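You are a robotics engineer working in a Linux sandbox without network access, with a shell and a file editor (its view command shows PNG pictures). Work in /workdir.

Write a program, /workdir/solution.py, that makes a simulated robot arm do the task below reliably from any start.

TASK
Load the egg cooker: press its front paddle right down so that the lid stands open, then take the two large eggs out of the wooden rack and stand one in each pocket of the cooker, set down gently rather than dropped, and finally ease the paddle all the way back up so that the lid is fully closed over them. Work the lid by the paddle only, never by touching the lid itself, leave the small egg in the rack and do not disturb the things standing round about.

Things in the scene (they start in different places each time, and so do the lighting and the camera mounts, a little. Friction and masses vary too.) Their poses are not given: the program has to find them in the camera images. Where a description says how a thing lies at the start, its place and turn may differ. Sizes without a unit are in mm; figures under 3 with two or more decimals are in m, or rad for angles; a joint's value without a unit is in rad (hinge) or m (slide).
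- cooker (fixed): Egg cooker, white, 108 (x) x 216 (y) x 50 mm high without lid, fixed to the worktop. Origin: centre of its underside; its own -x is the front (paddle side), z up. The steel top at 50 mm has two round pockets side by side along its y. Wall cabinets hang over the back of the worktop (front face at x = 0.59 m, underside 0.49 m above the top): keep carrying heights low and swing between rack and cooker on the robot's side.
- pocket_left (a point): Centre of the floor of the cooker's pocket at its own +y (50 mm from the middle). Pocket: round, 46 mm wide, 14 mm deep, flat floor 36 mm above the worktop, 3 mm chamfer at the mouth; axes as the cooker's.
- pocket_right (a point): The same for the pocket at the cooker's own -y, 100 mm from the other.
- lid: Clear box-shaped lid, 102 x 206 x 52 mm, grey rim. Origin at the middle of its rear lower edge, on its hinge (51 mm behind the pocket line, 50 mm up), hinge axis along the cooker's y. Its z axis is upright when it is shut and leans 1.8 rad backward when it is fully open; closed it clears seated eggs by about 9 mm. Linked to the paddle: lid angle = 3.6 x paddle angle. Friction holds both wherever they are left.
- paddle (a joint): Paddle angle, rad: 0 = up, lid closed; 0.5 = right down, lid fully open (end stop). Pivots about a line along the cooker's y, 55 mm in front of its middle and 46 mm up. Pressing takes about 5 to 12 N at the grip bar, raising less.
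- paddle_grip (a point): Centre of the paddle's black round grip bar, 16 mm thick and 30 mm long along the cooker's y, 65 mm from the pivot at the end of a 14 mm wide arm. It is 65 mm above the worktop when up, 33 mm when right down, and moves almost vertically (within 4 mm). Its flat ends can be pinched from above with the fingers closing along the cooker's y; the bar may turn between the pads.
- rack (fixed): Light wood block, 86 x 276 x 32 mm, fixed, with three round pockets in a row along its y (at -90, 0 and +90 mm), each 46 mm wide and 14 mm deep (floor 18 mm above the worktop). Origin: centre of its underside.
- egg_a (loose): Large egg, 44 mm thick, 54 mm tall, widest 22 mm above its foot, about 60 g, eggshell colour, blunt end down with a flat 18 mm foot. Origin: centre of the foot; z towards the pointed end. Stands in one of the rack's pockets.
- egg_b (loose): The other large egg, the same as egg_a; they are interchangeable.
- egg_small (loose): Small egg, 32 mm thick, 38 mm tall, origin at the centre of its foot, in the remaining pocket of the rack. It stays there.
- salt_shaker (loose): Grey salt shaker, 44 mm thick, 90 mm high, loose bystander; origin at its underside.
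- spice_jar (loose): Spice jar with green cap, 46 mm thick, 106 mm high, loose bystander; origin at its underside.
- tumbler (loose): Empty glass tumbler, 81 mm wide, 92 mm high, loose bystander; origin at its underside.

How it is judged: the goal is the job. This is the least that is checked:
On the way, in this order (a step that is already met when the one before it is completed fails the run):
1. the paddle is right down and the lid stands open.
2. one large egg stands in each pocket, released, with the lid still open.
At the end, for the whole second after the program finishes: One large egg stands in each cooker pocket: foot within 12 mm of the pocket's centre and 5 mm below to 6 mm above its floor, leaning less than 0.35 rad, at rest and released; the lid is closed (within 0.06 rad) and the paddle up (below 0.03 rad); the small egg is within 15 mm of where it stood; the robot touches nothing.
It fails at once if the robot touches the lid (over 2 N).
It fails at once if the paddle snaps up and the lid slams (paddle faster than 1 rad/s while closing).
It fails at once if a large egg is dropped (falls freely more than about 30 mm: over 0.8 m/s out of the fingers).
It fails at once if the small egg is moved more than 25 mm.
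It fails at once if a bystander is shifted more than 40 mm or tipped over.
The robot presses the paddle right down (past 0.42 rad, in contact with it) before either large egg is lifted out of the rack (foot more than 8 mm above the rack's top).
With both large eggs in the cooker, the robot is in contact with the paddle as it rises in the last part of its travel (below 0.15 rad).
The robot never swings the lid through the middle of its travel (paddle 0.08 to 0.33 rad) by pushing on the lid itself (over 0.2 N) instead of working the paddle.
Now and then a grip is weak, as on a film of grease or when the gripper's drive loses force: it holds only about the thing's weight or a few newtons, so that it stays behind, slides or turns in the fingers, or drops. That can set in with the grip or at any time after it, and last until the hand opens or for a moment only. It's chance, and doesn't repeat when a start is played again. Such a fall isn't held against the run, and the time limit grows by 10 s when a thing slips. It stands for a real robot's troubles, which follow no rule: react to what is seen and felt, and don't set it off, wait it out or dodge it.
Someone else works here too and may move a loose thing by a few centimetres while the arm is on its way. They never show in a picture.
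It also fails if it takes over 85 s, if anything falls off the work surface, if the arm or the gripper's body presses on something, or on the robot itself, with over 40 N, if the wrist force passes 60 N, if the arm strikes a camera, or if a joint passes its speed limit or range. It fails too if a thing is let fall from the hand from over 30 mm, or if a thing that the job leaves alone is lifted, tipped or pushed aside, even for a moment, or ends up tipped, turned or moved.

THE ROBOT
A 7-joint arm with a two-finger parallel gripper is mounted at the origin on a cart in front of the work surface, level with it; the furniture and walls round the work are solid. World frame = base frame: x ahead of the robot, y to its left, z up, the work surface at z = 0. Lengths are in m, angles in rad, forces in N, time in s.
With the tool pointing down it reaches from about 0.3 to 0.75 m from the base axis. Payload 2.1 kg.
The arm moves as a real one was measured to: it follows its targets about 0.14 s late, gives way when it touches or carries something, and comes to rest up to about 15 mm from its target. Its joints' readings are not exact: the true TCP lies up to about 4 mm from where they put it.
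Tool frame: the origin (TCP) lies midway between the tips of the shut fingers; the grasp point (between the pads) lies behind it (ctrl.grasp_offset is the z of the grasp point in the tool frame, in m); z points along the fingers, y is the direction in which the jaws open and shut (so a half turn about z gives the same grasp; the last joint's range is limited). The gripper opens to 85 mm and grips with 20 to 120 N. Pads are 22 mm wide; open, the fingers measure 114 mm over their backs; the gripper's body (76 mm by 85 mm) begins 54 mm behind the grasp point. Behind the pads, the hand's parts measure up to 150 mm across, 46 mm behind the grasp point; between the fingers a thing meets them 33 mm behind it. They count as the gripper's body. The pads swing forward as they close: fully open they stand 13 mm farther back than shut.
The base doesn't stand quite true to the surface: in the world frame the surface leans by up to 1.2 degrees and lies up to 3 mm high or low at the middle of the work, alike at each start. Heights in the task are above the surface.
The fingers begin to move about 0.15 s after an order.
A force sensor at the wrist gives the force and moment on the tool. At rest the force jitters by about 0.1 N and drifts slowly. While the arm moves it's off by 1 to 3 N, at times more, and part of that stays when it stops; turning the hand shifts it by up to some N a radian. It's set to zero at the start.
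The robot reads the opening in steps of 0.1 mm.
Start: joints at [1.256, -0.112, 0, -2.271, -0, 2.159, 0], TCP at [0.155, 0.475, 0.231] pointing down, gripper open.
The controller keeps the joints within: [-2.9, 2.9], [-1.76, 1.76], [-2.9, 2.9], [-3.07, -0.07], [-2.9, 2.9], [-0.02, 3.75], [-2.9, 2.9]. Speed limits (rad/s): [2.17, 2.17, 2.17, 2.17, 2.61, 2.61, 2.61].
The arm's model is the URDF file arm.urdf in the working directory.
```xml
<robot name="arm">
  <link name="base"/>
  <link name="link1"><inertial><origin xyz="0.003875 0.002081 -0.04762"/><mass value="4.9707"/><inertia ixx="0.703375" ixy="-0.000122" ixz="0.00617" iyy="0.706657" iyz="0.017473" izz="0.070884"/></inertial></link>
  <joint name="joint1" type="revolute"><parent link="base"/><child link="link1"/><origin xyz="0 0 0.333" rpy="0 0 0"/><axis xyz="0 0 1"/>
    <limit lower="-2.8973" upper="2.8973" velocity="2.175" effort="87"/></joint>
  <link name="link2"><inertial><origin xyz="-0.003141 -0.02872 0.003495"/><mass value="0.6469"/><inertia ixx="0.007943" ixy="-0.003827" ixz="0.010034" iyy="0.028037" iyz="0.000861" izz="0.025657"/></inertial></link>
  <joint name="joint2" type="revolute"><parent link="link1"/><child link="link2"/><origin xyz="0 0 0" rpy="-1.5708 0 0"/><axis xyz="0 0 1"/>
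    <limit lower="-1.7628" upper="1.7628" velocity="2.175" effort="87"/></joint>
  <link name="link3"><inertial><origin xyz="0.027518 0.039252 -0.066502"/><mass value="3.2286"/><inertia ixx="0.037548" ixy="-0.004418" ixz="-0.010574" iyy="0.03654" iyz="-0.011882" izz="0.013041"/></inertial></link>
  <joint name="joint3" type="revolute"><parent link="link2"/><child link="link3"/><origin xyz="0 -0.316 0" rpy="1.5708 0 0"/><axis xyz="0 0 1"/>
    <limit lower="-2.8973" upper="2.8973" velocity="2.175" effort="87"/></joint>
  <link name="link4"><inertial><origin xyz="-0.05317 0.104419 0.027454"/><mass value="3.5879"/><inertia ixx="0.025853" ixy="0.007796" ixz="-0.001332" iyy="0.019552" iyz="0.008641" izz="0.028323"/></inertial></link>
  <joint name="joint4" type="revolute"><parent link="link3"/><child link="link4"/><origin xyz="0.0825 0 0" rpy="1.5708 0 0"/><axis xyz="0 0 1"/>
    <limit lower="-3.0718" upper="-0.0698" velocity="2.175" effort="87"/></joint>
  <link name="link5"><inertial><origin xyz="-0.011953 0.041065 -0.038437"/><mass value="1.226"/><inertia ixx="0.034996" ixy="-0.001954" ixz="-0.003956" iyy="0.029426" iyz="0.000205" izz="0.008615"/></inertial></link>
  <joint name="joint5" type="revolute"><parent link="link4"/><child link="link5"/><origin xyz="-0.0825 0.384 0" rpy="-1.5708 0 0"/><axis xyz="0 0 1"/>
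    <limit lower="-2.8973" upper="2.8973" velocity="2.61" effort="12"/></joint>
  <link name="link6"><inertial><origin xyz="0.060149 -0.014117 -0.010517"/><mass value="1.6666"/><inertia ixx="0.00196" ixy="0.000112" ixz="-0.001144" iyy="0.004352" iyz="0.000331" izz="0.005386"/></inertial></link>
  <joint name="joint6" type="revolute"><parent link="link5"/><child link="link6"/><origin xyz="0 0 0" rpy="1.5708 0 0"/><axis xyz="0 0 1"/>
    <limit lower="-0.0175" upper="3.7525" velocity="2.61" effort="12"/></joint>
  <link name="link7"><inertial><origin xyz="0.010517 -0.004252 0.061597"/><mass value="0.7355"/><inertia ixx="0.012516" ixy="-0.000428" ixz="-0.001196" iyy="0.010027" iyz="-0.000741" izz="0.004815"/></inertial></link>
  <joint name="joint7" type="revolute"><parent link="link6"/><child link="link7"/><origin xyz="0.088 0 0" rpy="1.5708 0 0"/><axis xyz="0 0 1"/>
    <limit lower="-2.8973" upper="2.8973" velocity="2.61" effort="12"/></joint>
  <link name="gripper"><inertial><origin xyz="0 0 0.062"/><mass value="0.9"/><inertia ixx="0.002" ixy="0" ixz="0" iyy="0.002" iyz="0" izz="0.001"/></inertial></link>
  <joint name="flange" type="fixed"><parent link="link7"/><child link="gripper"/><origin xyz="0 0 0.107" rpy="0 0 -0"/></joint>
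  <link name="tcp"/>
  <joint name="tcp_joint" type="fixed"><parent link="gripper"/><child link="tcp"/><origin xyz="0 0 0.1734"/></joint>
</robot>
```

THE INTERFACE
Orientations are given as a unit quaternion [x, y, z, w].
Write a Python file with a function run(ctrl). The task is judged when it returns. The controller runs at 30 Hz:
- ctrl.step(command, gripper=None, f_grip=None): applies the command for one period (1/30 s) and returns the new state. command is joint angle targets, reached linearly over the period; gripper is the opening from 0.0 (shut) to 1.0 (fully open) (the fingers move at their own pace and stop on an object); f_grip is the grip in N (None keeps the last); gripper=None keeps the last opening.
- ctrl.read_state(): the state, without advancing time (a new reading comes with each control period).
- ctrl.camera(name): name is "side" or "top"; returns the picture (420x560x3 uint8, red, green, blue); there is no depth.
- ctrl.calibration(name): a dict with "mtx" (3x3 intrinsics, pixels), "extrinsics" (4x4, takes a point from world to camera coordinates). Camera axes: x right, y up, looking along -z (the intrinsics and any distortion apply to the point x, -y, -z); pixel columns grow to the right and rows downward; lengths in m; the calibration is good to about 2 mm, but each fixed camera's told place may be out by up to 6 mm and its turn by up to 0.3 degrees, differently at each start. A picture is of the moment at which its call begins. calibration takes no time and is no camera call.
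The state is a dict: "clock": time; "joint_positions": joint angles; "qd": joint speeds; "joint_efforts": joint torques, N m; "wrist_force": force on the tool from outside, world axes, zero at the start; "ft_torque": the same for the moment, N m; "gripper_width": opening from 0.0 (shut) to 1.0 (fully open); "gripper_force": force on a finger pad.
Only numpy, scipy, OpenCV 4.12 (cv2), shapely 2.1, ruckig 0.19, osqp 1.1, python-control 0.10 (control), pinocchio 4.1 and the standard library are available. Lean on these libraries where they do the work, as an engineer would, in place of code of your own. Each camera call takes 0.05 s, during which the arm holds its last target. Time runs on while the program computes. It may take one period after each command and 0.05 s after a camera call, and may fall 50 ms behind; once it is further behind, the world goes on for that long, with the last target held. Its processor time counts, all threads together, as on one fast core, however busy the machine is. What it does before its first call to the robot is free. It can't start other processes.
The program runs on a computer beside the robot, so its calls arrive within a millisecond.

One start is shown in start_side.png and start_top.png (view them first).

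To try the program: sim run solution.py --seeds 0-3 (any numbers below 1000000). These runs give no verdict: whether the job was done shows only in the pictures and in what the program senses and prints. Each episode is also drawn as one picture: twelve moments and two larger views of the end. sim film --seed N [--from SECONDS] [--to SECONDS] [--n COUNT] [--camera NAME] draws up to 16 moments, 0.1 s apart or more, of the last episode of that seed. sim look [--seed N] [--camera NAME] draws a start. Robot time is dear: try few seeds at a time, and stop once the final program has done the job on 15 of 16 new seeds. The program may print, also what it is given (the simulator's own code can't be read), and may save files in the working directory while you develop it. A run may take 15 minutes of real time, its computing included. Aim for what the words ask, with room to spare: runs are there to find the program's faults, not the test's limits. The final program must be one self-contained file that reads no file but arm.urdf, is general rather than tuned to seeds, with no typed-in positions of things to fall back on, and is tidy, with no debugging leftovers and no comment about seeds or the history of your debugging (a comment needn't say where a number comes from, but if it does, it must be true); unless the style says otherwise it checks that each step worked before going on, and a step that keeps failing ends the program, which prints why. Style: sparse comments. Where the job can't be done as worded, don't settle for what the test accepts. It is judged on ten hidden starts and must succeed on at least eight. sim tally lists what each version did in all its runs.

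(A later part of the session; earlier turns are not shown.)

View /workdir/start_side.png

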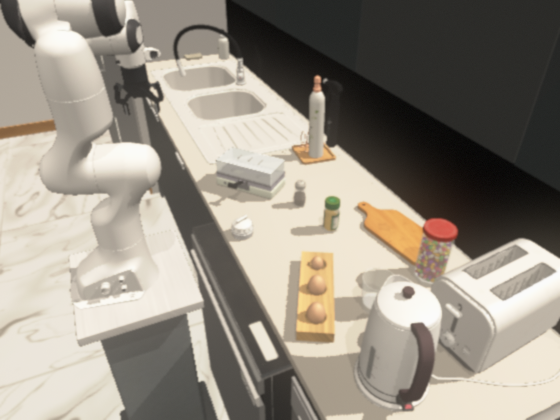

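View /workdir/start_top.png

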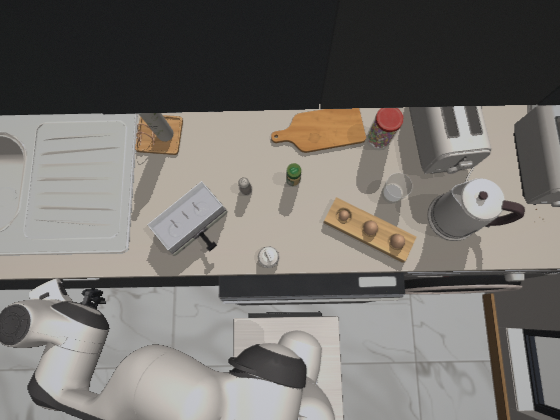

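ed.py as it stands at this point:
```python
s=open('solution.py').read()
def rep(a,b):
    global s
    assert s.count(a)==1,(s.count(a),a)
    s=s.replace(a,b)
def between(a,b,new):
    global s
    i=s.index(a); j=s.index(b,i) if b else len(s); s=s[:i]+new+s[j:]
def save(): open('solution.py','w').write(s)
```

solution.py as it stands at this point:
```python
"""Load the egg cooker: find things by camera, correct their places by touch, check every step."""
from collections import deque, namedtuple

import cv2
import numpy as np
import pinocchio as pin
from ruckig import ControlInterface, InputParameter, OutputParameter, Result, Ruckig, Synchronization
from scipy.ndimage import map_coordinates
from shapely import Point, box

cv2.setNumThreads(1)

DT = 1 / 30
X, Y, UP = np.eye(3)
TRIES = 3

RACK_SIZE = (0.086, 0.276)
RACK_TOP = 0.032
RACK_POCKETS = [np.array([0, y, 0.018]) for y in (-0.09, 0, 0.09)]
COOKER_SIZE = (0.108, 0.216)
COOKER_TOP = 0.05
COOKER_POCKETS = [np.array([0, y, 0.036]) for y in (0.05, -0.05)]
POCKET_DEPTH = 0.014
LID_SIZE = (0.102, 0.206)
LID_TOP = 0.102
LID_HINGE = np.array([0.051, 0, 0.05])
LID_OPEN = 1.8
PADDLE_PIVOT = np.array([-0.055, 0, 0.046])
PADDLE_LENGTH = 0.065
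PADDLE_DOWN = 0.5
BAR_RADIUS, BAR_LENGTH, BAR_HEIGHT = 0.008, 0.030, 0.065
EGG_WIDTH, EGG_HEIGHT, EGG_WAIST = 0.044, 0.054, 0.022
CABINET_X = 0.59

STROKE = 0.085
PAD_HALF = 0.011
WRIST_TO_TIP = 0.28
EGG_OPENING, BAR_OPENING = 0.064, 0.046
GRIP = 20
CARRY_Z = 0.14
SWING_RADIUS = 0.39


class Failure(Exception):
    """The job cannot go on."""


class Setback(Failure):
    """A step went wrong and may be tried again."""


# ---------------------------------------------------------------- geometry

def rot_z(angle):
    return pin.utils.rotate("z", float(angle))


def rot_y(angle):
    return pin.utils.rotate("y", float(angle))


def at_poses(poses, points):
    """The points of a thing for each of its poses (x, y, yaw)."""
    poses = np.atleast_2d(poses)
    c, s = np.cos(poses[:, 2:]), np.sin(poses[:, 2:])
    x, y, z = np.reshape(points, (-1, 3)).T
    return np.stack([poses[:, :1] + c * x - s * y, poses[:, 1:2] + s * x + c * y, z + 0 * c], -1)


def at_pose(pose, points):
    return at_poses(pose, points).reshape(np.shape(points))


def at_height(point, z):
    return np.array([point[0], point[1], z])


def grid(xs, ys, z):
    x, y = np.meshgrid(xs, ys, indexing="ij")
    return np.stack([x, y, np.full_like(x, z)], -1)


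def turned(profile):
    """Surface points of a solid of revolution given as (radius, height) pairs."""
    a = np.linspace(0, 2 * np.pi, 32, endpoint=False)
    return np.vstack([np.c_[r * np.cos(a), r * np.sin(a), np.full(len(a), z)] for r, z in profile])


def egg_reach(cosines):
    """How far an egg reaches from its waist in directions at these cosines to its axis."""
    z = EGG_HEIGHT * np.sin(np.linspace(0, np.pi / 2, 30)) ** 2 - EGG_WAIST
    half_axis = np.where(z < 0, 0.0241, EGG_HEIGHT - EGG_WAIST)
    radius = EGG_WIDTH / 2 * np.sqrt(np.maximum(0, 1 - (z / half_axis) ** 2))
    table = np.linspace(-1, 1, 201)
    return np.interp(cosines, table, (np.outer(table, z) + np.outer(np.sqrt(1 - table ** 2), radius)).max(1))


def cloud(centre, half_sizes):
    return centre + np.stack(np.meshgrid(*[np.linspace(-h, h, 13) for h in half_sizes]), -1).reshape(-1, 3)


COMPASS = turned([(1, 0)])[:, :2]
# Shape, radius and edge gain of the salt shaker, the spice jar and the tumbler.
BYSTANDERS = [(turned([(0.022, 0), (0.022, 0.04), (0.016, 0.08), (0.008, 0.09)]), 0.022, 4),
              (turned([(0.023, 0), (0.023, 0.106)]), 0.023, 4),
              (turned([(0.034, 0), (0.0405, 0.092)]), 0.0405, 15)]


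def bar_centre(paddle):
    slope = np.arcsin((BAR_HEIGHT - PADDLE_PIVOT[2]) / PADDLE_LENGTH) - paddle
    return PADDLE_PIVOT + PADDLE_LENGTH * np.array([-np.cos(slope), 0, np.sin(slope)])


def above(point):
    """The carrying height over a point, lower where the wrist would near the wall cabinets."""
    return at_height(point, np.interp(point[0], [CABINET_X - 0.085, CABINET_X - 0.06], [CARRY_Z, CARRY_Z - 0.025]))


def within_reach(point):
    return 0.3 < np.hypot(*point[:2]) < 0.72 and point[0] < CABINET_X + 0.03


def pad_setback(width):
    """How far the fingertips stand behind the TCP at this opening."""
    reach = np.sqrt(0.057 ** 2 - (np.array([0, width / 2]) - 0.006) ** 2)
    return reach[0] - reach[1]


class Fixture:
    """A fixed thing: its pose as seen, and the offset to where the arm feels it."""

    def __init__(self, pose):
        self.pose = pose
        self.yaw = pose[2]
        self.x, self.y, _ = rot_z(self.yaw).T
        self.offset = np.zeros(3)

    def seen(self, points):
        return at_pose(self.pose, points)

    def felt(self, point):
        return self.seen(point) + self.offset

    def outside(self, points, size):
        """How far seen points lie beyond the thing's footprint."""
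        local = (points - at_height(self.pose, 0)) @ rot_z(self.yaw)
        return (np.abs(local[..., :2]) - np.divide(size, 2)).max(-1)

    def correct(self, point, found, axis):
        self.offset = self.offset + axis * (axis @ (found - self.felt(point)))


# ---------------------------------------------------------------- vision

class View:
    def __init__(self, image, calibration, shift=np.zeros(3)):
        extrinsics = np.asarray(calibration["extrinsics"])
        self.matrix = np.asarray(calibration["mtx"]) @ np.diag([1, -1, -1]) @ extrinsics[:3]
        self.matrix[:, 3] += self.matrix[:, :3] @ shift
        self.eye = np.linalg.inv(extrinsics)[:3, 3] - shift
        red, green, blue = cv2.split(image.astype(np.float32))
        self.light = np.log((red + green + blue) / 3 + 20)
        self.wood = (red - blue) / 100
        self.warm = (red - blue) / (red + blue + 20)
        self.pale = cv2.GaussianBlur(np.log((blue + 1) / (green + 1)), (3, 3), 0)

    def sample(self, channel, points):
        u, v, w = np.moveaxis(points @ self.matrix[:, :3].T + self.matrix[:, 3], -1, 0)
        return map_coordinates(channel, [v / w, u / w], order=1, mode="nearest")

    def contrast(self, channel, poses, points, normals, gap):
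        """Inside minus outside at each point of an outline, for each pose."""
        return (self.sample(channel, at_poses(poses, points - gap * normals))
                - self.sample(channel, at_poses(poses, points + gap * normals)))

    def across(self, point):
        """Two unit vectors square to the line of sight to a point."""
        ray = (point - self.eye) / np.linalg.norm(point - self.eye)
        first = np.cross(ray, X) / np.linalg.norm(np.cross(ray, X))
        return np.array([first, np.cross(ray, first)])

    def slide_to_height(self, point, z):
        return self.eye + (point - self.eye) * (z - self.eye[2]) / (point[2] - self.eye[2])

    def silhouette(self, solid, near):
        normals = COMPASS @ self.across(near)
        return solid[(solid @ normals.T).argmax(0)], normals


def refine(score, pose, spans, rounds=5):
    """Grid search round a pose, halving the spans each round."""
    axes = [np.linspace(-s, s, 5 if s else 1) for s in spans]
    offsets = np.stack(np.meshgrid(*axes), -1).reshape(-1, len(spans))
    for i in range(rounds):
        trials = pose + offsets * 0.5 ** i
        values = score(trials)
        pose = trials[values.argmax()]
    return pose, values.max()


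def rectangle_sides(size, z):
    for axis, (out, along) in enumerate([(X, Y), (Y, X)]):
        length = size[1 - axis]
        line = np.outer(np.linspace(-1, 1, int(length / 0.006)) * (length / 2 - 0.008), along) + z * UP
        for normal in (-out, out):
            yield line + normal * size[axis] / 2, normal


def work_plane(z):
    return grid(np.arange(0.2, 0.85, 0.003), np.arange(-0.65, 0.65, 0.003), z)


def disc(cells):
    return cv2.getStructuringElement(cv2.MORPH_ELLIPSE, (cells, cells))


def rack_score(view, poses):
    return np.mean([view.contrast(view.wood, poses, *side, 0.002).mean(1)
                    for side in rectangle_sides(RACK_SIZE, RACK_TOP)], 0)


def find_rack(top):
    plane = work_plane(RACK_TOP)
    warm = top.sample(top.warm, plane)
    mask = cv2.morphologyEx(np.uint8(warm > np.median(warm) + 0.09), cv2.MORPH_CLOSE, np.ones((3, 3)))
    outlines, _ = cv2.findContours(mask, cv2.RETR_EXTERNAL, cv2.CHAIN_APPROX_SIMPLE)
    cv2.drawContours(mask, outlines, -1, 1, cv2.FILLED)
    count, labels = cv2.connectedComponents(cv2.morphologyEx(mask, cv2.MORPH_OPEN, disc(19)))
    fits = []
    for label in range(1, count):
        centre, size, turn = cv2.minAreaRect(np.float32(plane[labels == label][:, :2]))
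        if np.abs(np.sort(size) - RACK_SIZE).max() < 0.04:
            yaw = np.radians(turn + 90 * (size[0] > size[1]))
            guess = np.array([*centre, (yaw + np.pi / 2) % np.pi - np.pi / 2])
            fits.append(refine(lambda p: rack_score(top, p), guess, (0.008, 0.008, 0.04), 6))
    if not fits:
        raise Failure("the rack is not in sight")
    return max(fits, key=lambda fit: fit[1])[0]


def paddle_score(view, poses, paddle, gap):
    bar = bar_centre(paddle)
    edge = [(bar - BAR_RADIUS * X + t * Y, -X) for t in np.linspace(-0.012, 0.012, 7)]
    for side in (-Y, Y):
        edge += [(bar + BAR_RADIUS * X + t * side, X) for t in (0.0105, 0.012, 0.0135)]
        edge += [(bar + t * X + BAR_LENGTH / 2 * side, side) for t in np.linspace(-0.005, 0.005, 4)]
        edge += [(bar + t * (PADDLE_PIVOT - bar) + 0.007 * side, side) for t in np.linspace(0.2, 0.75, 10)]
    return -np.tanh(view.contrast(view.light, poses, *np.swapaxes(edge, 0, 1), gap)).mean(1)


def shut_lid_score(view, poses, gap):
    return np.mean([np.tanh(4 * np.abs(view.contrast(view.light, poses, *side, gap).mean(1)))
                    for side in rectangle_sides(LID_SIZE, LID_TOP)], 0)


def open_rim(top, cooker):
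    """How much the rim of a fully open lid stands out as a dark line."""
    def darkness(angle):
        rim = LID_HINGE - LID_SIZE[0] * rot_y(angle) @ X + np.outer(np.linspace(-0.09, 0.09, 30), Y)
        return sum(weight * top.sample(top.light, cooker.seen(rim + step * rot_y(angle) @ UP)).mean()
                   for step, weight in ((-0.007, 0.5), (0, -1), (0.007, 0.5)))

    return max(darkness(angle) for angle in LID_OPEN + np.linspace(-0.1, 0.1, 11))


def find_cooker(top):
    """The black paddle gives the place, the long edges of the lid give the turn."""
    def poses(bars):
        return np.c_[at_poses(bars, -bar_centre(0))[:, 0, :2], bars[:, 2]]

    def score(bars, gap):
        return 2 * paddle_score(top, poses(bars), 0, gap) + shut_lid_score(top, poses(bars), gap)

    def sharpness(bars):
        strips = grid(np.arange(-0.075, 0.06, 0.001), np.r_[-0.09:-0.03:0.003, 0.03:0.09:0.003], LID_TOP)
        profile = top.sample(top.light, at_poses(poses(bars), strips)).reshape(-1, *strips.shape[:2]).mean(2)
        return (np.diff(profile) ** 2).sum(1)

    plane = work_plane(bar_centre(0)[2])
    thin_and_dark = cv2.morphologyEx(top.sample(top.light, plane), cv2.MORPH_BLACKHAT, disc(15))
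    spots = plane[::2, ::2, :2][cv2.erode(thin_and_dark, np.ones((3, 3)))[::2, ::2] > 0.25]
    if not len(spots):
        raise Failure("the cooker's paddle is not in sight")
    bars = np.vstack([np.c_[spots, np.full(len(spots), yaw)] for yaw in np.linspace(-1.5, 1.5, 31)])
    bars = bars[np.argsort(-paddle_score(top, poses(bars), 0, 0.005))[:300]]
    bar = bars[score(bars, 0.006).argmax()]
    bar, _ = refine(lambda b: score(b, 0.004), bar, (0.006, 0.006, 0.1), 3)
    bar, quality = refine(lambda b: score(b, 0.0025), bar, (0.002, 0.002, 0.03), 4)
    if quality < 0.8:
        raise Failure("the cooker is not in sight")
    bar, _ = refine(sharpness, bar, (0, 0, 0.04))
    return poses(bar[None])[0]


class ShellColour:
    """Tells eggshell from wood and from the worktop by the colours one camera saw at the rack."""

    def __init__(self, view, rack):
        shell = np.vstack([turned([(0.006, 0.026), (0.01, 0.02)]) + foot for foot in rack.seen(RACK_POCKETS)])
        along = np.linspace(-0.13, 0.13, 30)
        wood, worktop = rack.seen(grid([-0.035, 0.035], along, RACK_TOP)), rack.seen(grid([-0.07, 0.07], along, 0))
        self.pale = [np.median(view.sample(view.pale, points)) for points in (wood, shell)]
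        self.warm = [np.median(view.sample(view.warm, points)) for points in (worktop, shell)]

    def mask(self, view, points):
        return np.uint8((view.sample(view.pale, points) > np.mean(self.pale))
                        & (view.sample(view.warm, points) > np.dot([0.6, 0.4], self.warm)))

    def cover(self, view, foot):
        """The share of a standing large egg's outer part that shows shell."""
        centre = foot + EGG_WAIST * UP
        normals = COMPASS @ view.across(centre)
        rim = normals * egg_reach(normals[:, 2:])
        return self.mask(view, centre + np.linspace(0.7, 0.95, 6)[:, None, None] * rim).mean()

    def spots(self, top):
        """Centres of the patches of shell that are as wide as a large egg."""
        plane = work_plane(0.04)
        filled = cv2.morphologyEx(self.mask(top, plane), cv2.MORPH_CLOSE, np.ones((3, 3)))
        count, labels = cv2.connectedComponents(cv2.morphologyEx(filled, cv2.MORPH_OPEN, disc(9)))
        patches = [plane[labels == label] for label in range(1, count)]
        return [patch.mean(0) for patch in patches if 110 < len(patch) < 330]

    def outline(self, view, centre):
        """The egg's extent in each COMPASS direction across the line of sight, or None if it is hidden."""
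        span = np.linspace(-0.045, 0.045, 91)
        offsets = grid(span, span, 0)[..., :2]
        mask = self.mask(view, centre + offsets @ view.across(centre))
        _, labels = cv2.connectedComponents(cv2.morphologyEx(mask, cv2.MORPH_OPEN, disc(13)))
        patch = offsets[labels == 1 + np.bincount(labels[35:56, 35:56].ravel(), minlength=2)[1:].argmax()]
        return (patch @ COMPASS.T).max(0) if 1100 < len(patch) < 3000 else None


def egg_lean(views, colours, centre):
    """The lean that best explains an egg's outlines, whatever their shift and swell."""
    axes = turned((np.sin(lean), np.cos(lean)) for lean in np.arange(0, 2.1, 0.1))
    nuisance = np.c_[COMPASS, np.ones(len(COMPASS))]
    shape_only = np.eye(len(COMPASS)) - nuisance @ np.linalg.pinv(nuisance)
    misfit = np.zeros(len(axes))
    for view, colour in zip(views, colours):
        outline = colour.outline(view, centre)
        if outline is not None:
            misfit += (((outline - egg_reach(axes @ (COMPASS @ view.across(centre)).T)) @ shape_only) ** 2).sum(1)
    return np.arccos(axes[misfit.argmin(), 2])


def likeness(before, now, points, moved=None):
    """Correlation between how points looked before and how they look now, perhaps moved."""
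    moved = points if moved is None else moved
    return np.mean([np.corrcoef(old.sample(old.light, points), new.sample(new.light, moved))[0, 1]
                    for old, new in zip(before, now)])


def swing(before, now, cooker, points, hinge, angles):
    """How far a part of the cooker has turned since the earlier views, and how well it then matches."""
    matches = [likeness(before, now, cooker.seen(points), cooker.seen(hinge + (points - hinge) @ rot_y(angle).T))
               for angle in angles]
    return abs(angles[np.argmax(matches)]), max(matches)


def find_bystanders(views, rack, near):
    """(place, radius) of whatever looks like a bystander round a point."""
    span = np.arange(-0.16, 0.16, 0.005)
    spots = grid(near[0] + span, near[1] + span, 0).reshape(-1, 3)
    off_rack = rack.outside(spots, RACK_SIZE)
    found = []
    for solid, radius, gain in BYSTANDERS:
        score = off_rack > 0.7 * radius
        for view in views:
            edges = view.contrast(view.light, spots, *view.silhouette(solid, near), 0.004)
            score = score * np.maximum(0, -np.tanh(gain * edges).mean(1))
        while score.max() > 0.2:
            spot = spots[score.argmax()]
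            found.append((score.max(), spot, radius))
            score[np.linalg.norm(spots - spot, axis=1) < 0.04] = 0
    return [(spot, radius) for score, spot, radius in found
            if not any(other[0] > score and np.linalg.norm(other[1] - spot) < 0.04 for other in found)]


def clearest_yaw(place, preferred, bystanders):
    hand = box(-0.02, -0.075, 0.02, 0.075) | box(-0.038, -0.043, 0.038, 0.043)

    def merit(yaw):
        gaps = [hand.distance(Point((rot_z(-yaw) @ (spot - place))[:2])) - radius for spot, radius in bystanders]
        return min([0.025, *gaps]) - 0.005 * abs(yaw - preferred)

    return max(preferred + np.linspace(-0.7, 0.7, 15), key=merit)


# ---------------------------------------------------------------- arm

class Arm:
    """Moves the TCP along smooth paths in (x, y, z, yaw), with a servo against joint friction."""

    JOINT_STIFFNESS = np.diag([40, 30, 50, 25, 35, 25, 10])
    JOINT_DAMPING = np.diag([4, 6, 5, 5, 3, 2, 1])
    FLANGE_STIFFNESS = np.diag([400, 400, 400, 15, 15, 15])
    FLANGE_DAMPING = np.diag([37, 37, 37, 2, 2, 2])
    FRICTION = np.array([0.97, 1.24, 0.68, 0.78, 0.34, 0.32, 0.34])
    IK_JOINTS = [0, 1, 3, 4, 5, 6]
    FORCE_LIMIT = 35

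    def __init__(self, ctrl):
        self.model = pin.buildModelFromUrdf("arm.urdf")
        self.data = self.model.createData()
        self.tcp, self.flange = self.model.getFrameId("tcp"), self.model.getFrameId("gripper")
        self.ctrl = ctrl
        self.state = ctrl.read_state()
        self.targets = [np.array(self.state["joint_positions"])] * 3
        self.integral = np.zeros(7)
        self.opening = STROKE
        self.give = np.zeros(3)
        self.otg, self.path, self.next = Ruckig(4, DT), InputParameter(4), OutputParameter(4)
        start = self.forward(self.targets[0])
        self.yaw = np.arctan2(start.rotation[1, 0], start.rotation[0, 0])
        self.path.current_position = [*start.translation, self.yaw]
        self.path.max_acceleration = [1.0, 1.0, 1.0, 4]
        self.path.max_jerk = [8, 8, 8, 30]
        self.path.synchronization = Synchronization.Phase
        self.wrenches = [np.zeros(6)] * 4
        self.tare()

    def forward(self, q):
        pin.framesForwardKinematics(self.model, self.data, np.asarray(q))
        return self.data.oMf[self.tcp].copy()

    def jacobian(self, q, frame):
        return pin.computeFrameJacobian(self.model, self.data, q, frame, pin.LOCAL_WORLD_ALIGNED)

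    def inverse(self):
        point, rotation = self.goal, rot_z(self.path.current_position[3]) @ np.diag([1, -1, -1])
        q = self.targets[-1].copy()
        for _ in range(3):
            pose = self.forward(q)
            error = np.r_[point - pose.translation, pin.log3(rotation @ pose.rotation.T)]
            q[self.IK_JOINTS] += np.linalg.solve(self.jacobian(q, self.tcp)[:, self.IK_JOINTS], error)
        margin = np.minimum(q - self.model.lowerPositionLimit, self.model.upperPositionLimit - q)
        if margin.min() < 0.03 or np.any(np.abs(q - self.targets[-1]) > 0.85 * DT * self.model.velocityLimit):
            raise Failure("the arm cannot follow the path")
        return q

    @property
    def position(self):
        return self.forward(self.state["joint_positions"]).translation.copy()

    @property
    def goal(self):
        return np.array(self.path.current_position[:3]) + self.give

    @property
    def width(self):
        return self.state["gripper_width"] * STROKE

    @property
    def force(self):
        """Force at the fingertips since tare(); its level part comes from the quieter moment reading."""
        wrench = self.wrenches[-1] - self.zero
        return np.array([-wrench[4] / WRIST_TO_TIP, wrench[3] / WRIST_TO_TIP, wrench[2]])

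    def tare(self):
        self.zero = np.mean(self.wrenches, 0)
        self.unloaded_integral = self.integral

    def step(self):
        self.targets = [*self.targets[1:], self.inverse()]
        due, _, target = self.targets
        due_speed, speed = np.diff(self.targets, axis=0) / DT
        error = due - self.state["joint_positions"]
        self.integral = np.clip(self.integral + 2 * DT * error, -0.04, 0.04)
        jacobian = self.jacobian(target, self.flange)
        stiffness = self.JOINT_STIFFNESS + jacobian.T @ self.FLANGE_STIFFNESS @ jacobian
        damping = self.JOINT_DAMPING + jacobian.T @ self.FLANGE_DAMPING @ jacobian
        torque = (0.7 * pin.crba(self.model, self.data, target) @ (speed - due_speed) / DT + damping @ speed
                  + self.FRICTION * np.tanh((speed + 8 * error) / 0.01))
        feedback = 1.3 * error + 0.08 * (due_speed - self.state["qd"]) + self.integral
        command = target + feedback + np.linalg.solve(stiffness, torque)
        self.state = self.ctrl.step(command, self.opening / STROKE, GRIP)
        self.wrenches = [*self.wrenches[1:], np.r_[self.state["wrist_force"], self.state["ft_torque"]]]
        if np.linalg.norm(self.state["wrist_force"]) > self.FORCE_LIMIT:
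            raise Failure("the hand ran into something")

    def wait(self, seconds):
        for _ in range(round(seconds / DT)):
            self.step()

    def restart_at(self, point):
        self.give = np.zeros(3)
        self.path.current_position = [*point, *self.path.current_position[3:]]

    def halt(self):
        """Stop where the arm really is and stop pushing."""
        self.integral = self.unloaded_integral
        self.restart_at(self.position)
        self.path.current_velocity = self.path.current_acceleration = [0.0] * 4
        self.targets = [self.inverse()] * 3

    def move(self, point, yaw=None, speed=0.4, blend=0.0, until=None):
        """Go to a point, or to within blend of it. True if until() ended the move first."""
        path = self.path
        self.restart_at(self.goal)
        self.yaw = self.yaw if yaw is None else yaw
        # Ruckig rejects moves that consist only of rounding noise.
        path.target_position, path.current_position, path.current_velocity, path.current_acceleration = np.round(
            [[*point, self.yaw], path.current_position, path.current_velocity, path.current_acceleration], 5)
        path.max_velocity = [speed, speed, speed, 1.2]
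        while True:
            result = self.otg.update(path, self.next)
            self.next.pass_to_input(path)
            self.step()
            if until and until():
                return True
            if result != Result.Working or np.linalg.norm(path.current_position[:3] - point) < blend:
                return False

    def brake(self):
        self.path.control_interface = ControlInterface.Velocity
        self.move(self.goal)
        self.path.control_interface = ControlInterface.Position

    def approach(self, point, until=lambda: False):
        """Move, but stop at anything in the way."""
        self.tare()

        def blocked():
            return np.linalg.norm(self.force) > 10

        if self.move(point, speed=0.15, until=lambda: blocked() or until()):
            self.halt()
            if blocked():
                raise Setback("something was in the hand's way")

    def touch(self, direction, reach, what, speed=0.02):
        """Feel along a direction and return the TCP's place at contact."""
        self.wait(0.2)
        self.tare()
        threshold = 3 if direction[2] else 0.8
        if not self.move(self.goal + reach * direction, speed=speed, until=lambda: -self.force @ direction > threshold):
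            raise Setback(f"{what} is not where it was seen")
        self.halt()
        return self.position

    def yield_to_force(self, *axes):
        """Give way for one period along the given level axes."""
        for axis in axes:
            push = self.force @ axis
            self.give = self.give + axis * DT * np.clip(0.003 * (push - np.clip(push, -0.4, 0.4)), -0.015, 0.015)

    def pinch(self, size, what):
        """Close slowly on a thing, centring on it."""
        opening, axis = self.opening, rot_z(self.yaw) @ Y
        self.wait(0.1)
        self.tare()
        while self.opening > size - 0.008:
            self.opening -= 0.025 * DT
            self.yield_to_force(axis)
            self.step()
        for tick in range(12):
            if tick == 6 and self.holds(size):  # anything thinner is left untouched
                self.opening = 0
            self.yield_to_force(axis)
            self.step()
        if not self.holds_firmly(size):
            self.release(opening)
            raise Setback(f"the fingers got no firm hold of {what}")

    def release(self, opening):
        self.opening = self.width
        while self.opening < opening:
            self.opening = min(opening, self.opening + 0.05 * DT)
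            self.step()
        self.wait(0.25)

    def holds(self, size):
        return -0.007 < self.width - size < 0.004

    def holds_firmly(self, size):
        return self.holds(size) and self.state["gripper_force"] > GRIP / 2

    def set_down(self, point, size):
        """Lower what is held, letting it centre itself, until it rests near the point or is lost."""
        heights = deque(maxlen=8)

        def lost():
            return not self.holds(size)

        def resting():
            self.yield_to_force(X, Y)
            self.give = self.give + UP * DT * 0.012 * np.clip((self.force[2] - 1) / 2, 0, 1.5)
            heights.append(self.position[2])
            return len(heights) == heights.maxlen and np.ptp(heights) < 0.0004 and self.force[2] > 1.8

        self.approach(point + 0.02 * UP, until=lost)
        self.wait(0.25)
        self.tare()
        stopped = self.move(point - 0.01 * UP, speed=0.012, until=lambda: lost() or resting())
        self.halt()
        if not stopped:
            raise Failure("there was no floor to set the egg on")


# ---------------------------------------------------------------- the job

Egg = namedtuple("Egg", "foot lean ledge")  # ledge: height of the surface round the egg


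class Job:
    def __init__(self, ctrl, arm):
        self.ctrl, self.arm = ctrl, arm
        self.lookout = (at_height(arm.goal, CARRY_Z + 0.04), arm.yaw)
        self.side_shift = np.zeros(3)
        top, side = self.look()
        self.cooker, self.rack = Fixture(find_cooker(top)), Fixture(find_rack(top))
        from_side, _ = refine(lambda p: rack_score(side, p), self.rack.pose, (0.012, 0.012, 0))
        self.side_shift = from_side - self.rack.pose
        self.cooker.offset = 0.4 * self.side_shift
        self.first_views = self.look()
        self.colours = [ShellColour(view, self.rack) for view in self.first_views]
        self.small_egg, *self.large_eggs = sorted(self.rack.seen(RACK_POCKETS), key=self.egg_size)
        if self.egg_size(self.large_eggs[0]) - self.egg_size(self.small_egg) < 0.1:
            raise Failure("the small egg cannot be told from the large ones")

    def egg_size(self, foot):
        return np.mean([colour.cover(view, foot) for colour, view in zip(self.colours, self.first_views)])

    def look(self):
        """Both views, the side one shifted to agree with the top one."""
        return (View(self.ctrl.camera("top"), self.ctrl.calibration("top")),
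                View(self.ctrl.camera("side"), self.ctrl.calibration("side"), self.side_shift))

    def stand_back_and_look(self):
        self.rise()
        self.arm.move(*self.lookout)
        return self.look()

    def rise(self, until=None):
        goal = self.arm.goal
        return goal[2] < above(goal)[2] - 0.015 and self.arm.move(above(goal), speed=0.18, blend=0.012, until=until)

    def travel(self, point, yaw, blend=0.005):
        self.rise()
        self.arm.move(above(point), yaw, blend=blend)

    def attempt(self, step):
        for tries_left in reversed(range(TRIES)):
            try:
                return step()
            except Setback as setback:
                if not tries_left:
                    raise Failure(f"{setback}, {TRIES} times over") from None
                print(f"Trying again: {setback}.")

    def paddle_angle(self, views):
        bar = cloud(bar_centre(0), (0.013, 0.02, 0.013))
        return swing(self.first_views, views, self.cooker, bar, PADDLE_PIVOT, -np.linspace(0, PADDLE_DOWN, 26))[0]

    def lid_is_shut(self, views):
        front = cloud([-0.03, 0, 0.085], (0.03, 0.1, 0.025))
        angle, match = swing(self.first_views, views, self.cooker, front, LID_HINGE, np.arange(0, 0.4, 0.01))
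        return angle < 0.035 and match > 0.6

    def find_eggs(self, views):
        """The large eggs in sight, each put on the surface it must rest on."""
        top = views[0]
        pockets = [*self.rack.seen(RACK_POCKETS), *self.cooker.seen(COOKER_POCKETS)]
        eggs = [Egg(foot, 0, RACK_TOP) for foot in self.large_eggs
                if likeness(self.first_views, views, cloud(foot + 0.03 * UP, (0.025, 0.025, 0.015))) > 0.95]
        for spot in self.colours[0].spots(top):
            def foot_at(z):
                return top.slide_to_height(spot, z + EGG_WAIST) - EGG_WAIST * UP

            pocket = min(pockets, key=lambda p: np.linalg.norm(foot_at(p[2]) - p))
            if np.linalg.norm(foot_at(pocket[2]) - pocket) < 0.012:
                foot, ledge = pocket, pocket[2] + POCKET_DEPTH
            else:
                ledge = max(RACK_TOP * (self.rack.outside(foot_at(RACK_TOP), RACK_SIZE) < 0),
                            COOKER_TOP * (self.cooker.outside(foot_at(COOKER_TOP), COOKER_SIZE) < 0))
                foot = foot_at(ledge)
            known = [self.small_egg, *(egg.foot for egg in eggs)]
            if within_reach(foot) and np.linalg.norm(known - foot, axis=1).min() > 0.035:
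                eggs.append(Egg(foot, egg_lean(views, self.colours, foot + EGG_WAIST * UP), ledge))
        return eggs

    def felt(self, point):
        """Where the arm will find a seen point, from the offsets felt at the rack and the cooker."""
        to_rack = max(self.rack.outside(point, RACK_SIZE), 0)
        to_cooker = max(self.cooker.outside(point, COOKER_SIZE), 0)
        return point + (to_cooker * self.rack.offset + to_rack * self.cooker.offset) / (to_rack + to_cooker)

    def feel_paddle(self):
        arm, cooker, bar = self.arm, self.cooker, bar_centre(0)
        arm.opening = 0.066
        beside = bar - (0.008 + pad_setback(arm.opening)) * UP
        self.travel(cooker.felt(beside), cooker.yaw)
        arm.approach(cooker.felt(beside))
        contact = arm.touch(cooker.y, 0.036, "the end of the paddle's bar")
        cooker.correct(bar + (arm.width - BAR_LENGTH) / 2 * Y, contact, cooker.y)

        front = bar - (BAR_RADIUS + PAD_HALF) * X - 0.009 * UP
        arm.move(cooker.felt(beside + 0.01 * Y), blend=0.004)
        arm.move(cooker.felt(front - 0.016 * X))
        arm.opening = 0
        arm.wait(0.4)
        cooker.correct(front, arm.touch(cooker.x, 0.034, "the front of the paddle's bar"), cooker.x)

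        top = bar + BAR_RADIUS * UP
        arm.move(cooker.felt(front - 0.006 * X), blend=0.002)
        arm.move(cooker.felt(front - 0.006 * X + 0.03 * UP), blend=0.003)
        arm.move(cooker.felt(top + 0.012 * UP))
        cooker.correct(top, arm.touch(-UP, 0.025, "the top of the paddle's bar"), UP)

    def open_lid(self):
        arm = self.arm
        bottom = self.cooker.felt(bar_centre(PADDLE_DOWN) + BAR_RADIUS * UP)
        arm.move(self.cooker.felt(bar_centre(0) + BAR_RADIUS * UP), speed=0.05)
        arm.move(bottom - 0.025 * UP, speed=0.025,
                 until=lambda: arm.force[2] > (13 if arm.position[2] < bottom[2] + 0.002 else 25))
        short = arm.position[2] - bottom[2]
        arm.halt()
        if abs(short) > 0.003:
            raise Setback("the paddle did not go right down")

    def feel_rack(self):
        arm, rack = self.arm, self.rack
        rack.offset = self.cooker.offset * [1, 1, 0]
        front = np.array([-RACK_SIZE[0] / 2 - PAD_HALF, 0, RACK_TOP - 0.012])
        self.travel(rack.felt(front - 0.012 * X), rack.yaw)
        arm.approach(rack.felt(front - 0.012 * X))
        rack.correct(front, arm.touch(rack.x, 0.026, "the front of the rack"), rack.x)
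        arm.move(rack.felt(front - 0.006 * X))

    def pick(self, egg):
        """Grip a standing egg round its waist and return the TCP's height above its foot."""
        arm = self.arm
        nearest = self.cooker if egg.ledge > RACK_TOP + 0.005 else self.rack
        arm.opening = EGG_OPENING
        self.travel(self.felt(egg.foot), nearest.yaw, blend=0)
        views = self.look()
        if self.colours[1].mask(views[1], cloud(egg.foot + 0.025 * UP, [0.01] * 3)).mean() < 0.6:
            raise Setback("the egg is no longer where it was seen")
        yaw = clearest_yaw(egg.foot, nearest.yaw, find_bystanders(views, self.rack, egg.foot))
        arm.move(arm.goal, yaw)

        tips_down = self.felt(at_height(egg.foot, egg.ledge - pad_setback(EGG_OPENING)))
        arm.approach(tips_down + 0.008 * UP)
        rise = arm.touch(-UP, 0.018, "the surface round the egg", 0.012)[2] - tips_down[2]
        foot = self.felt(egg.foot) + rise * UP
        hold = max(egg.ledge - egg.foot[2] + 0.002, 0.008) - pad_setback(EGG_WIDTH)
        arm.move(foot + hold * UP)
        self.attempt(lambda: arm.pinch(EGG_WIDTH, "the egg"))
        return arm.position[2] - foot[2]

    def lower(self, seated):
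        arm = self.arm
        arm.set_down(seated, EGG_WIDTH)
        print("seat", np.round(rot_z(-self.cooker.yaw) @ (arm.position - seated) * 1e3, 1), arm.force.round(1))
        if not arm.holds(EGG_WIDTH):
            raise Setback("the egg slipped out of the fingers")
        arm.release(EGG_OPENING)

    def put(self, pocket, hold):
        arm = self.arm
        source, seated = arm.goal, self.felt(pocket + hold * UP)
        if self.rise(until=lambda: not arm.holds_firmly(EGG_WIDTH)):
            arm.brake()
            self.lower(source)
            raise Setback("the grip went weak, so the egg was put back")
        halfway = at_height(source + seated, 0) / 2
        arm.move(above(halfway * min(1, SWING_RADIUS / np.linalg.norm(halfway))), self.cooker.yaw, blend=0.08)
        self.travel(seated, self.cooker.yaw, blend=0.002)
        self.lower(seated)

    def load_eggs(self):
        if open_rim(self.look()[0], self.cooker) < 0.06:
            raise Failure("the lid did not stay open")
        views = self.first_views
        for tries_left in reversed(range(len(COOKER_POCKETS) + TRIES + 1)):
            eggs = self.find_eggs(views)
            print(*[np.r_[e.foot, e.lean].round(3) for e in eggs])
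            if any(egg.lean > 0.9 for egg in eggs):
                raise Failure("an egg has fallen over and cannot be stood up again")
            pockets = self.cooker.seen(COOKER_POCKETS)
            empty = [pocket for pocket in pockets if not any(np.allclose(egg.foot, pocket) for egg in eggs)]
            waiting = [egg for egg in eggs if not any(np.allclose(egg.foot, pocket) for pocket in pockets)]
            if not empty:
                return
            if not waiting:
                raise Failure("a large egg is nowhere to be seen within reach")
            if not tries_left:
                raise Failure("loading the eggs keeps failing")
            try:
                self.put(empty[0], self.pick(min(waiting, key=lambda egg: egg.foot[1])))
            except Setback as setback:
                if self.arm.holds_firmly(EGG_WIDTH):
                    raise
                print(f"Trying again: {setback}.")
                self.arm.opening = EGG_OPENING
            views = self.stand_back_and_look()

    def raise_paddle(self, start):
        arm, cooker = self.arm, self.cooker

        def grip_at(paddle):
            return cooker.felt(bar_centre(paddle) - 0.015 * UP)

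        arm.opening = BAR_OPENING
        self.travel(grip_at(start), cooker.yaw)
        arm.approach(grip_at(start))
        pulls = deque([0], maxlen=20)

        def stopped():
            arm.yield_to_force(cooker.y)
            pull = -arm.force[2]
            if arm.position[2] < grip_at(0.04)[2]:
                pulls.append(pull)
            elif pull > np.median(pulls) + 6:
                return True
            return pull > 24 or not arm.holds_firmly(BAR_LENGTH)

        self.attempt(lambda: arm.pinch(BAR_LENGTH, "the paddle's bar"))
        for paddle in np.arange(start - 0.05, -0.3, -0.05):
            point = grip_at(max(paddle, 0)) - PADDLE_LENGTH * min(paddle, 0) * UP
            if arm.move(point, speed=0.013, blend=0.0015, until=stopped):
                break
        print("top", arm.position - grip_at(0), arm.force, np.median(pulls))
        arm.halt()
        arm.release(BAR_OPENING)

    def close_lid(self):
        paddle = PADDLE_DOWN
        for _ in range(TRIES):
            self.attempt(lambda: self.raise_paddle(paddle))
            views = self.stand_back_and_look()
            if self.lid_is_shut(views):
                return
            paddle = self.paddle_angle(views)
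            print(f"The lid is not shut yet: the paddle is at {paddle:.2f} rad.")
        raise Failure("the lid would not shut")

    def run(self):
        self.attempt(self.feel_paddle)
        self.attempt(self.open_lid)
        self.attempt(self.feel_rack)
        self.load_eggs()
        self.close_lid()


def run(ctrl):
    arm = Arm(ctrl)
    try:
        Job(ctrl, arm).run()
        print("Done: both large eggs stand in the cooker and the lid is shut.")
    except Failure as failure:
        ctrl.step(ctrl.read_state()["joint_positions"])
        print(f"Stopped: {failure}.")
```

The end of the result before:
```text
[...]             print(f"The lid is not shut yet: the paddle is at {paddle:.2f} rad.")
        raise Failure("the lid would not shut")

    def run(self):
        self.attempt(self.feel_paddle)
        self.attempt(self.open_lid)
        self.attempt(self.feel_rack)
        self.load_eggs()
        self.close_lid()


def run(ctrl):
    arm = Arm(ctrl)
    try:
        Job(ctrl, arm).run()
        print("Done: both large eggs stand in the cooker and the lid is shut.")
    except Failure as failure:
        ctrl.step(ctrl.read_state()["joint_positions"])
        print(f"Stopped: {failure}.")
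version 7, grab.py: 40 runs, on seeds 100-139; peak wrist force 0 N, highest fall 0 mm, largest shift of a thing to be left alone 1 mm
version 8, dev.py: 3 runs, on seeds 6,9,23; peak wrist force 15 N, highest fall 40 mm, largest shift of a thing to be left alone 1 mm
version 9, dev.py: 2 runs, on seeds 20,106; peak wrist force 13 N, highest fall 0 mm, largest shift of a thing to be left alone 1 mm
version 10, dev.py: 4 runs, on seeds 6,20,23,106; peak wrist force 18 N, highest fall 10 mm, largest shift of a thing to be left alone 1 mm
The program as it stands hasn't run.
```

```bash
cd /workdir; python - <<'E'
from ed import *
between("            if any(egg.lean > 0.9","            if not empty:",'''            pockets = self.cooker.seen(COOKER_POCKETS)
            empty = [pocket for pocket in pockets if not any(np.allclose(egg.foot, pocket) for egg in eggs)]
            waiting = [egg for egg in eggs if not any(np.allclose(egg.foot, pocket) for pocket in pockets)]
            on_cooker = [egg for egg in eggs if np.isclose(egg.ledge, COOKER_TOP)]
            if any(egg.lean > 0.9 for egg in on_cooker + waiting[:1]):
                raise Failure("an egg has fallen over, and this program cannot stand it up")
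''')
rep('''                self.put(empty[0], self.pick(min(waiting, key=lambda egg: egg.foot[1])))
''','''                self.put(empty[0], self.pick(waiting[0]))
                self.large_eggs = [foot for foot in self.large_eggs if not np.allclose(foot, waiting[0].foot)]
''')
rep("if egg.ledge > RACK_TOP + 0.005","if np.isclose(egg.ledge, COOKER_TOP)")
rep("The large eggs in sight, each put on the surface it must rest on.","The large eggs in sight: first those unchanged since the start, then any found by colour.")
save()
E
sim run solution.py --seeds 200-203; sim run solution.py --seeds 204-207
```

```text
seed 200: ran (54.25 s, 0.45 s of it while the program computed)
  peaks (forces smoothed over 0.04 s; joint_speed as a share of its limit): {'wrist_N': 15.62, 'joint_speed': 0.63}
  printed:
    Done: both large eggs stand in the cooker and the lid is shut.
seed 201: ran (53.28 s, 0.44 s of it while the program computed)
  peaks (forces smoothed over 0.04 s; joint_speed as a share of its limit): {'wrist_N': 17.06, 'joint_speed': 0.64}
  printed:
    Done: both large eggs stand in the cooker and the lid is shut.
seed 202: ran (53.03 s, 0.46 s of it while the program computed)
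  peaks (forces smoothed over 0.04 s; joint_speed as a share of its limit): {'wrist_N': 16.06, 'joint_speed': 0.62}
  printed:
    Done: both large eggs stand in the cooker and the lid is shut.
seed 203: ran (53.74 s, 0.41 s of it while the program computed)
  peaks (forces smoothed over 0.04 s; joint_speed as a share of its limit): {'wrist_N': 16.13, 'joint_speed': 0.65}
  printed:
    Done: both large eggs stand in the cooker and the lid is shut.
seed 200 drawn, picture: /workdir/pics/film_88_200.png
seed 201 drawn, picture: /workdir/pics/film_88_201.png
seed 202 drawn, picture: /workdir/pics/film_88_202.png
seed 203 drawn, picture: /workdir/pics/film_88_203.png
4 run
seed 204: ran (55.95 s, 0.45 s of it while the program computed)
  peaks (forces smoothed over 0.04 s; joint_speed as a share of its limit): {'wrist_N': 16.17, 'joint_speed': 0.69}
  printed:
    Done: both large eggs stand in the cooker and the lid is shut.
seed 205: ran (54.41 s, 0.47 s of it while the program computed)
  peaks (forces smoothed over 0.04 s; joint_speed as a share of its limit): {'wrist_N': 17.5, 'joint_speed': 0.65}
  printed:
    Done: both large eggs stand in the cooker and the lid is shut.
seed 206: ran (54.49 s, 0.36 s of it while the program computed)
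  peaks (forces smoothed over 0.04 s; joint_speed as a share of its limit): {'wrist_N': 17.41, 'joint_speed': 0.6}
  printed:
    Done: both large eggs stand in the cooker and the lid is shut.
seed 207: ran (54.5 s, 0.47 s of it while the program computed)
  peaks (forces smoothed over 0.04 s; joint_speed as a share of its limit): {'wrist_N': 18.45, 'joint_speed': 0.61}
  printed:
    Done: both large eggs stand in the cooker and the lid is shut.
seed 204 drawn, picture: /workdir/pics/film_92_204.png
seed 205 drawn, picture: /workdir/pics/film_92_205.png
seed 206 drawn, picture: /workdir/pics/film_92_206.png
seed 207 drawn, picture: /workdir/pics/film_92_207.png
4 run
```

```bash
cd /workdir; sim run solution.py --seeds 208-211 | grep -v drawn; sim run solution.py --seeds 212-215 | grep -v drawn; sim tally; sim film --seed 200 --from 43 --to 44 --n 1 --camera side; python -c "
import cv2,glob
for f in glob.glob('pics/part_*_200.png'): print(f,cv2.imread(f).shape)"
```

```text
seed 208: ran (62.82 s, 0.42 s of it while the program computed)
  peaks (forces smoothed over 0.04 s; joint_speed as a share of its limit): {'wrist_N': 18.67, 'joint_speed': 0.61}
  printed:
    Trying again: the egg slipped out of the fingers.
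    Done: both large eggs stand in the cooker and the lid is shut.
seed 209: ran (54.04 s, 0.47 s of it while the program computed)
  peaks (forces smoothed over 0.04 s; joint_speed as a share of its limit): {'wrist_N': 15.13, 'joint_speed': 0.62}
  printed:
    Done: both large eggs stand in the cooker and the lid is shut.
seed 210: ran (55.14 s, 0.51 s of it while the program computed)
  peaks (forces smoothed over 0.04 s; joint_speed as a share of its limit): {'wrist_N': 17.85, 'joint_speed': 0.58}
  printed:
    Done: both large eggs stand in the cooker and the lid is shut.
seed 211: ran (53.69 s, 0.49 s of it while the program computed)
  peaks (forces smoothed over 0.04 s; joint_speed as a share of its limit): {'wrist_N': 17.64, 'joint_speed': 0.61}
  printed:
    Done: both large eggs stand in the cooker and the lid is shut.
4 run
seed 212: ran (53.41 s, 0.47 s of it while the program computed)
  peaks (forces smoothed over 0.04 s; joint_speed as a share of its limit): {'wrist_N': 16.26, 'joint_speed': 0.59}
  printed:
    Done: both large eggs stand in the cooker and the lid is shut.
seed 213: ran (67.13 s, 0.47 s of it while the program computed)
  peaks (forces smoothed over 0.04 s; joint_speed as a share of its limit): {'wrist_N': 15.91, 'joint_speed': 0.61}
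  printed:
    Trying again: the grip went weak, so the egg was put back.
    Done: both large eggs stand in the cooker and the lid is shut.
seed 214: ran (54.31 s, 0.41 s of it while the program computed)
  peaks (forces smoothed over 0.04 s; joint_speed as a share of its limit): {'wrist_N': 16.95, 'joint_speed': 0.61}
  printed:
    Done: both large eggs stand in the cooker and the lid is shut.
seed 215: ran (53.98 s, 0.55 s of it while the program computed)
  peaks (forces smoothed over 0.04 s; joint_speed as a share of its limit): {'wrist_N': 19.45, 'joint_speed': 0.62}
  printed:
    Done: both large eggs stand in the cooker and the lid is shut.
4 run
version 1, grab.py: 14 runs, on seeds 0-13; peak wrist force 0 N, highest fall 0 mm, largest shift of a thing to be left alone 1 mm
version 2, exp.py: 1 runs, on seeds 0; peak wrist force 23 N, highest fall 0 mm, largest shift of a thing to be left alone 0 mm
version 3, dev.py: 4 runs, on seeds 0-3; peak wrist force 16 N, highest fall 0 mm, largest shift of a thing to be left alone 1 mm
version 4, dev.py: 4 runs, on seeds 1-4; peak wrist force 18 N, highest fall 0 mm, largest shift of a thing to be left alone 1 mm
version 5, dev.py: 8 runs, on seeds 5-12; peak wrist force 18 N, highest fall 0 mm, largest shift of a thing to be left alone 1 mm
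version 6, dev.py: 4 runs, on seeds 20-23; peak wrist force 25 N, highest fall 887 mm, largest shift of a thing to be left alone 4 mm
version 7, grab.py: 40 runs, on seeds 100-139; peak wrist force 0 N, highest fall 0 mm, largest shift of a thing to be left alone 1 mm
version 8, dev.py: 3 runs, on seeds 6,9,23; peak wrist force 15 N, highest fall 40 mm, largest shift of a thing to be left alone 1 mm
version 9, dev.py: 2 runs, on seeds 20,106; peak wrist force 13 N, highest fall 0 mm, largest shift of a thing to be left alone 1 mm
version 10, dev.py: 4 runs, on seeds 6,20,23,106; peak wrist force 18 N, highest fall 10 mm, largest shift of a thing to be left alone 1 mm
version 11, solution.py as it stands: 16 runs, on seeds 200-215; peak wrist force 19 N, highest fall 6 mm, largest shift of a thing to be left alone 1 mm
picture: /workdir/pics/part_1_200.png
pics/part_1_200.png (450, 1200, 3)
```

```bash
cd /workdir; python - <<'E'
import subprocess,cv2,glob,numpy as np
T=[54.25,53.28,53.03,53.74,55.95,54.41,54.49,54.5,62.82,54.04,55.14,53.69,53.41,67.13,54.31,53.98];O=[]
for n,t in zip(range(200,216),T):
    o=subprocess.run(f'sim film --seed {n} --from {t-11.2:.1f} --to {t-11:.1f} --n 1 --camera side'.split(),capture_output=True,text=True).stdout
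    a=cv2.imread(o.split()[-1])[125:235,205:335]; e=cv2.imread(glob.glob(f'pics/film_*_{n}.png')[0])[675:]
    im=np.hstack([cv2.resize(a,(284,240),interpolation=2),cv2.resize(e[135:375,800:1040],(280,240),interpolation=2)]);cv2.putText(im,str(n),(3,18),0,.6,(0,0,255));O.append(im)
O+=[O[0]*0]*2
cv2.imwrite('pics/check.png',np.vstack([np.hstack(O[i:i+3]) for i in range(0,18,3)]))
E
grep -n "print\|seed\|open(" solution.py
```

View /workdir/pics/check.png

```text
145:        """How far seen points lie beyond the thing's footprint."""
650:                print(f"Trying again: {setback}.")
795:                print(f"Trying again: {setback}.")
835:            print(f"The lid is not shut yet: the paddle is at {paddle:.2f} rad.")
850:        print("Done: both large eggs stand in the cooker and the lid is shut.")
853:        print(f"Stopped: {failure}.")
```

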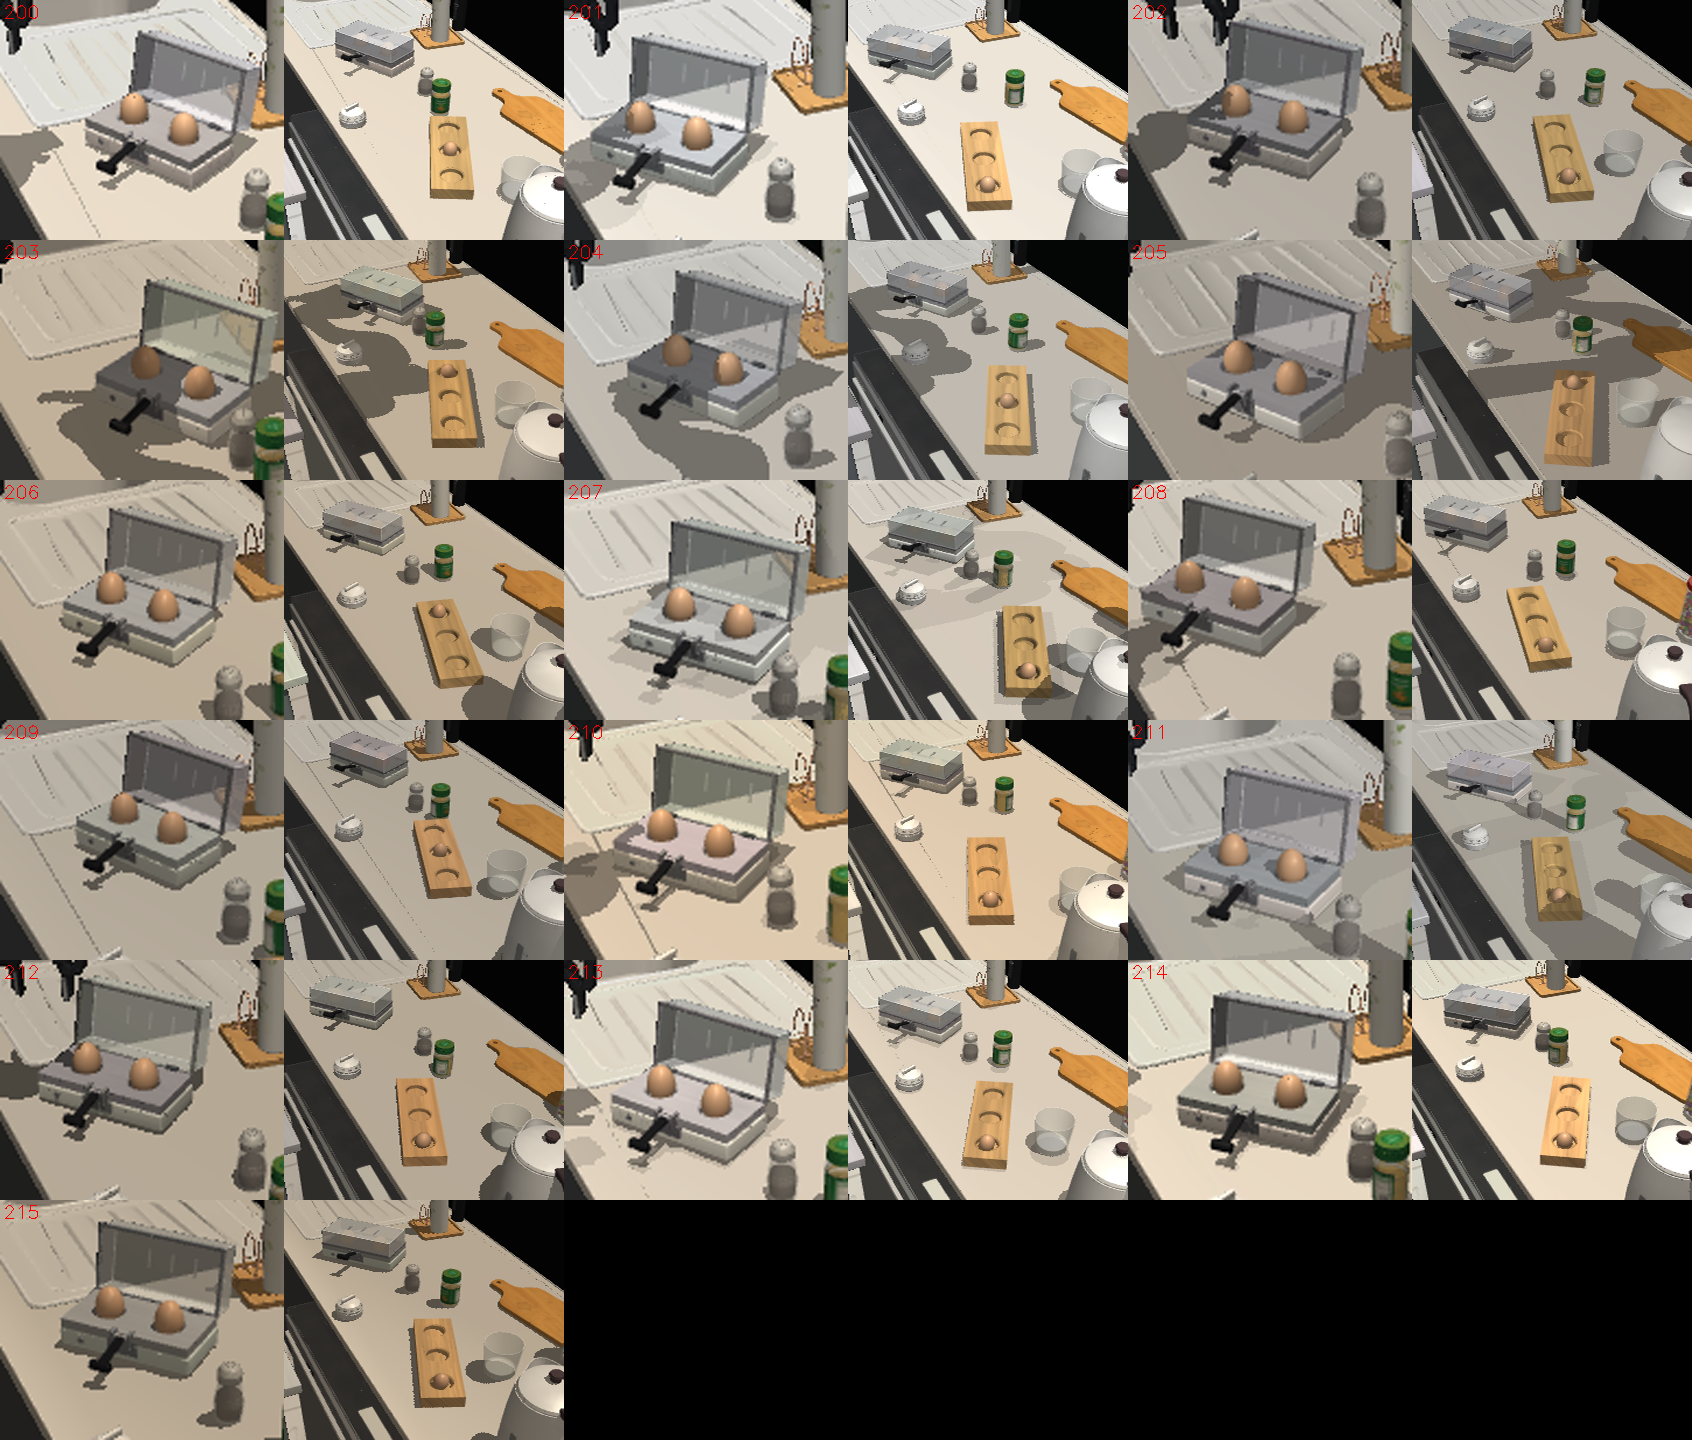

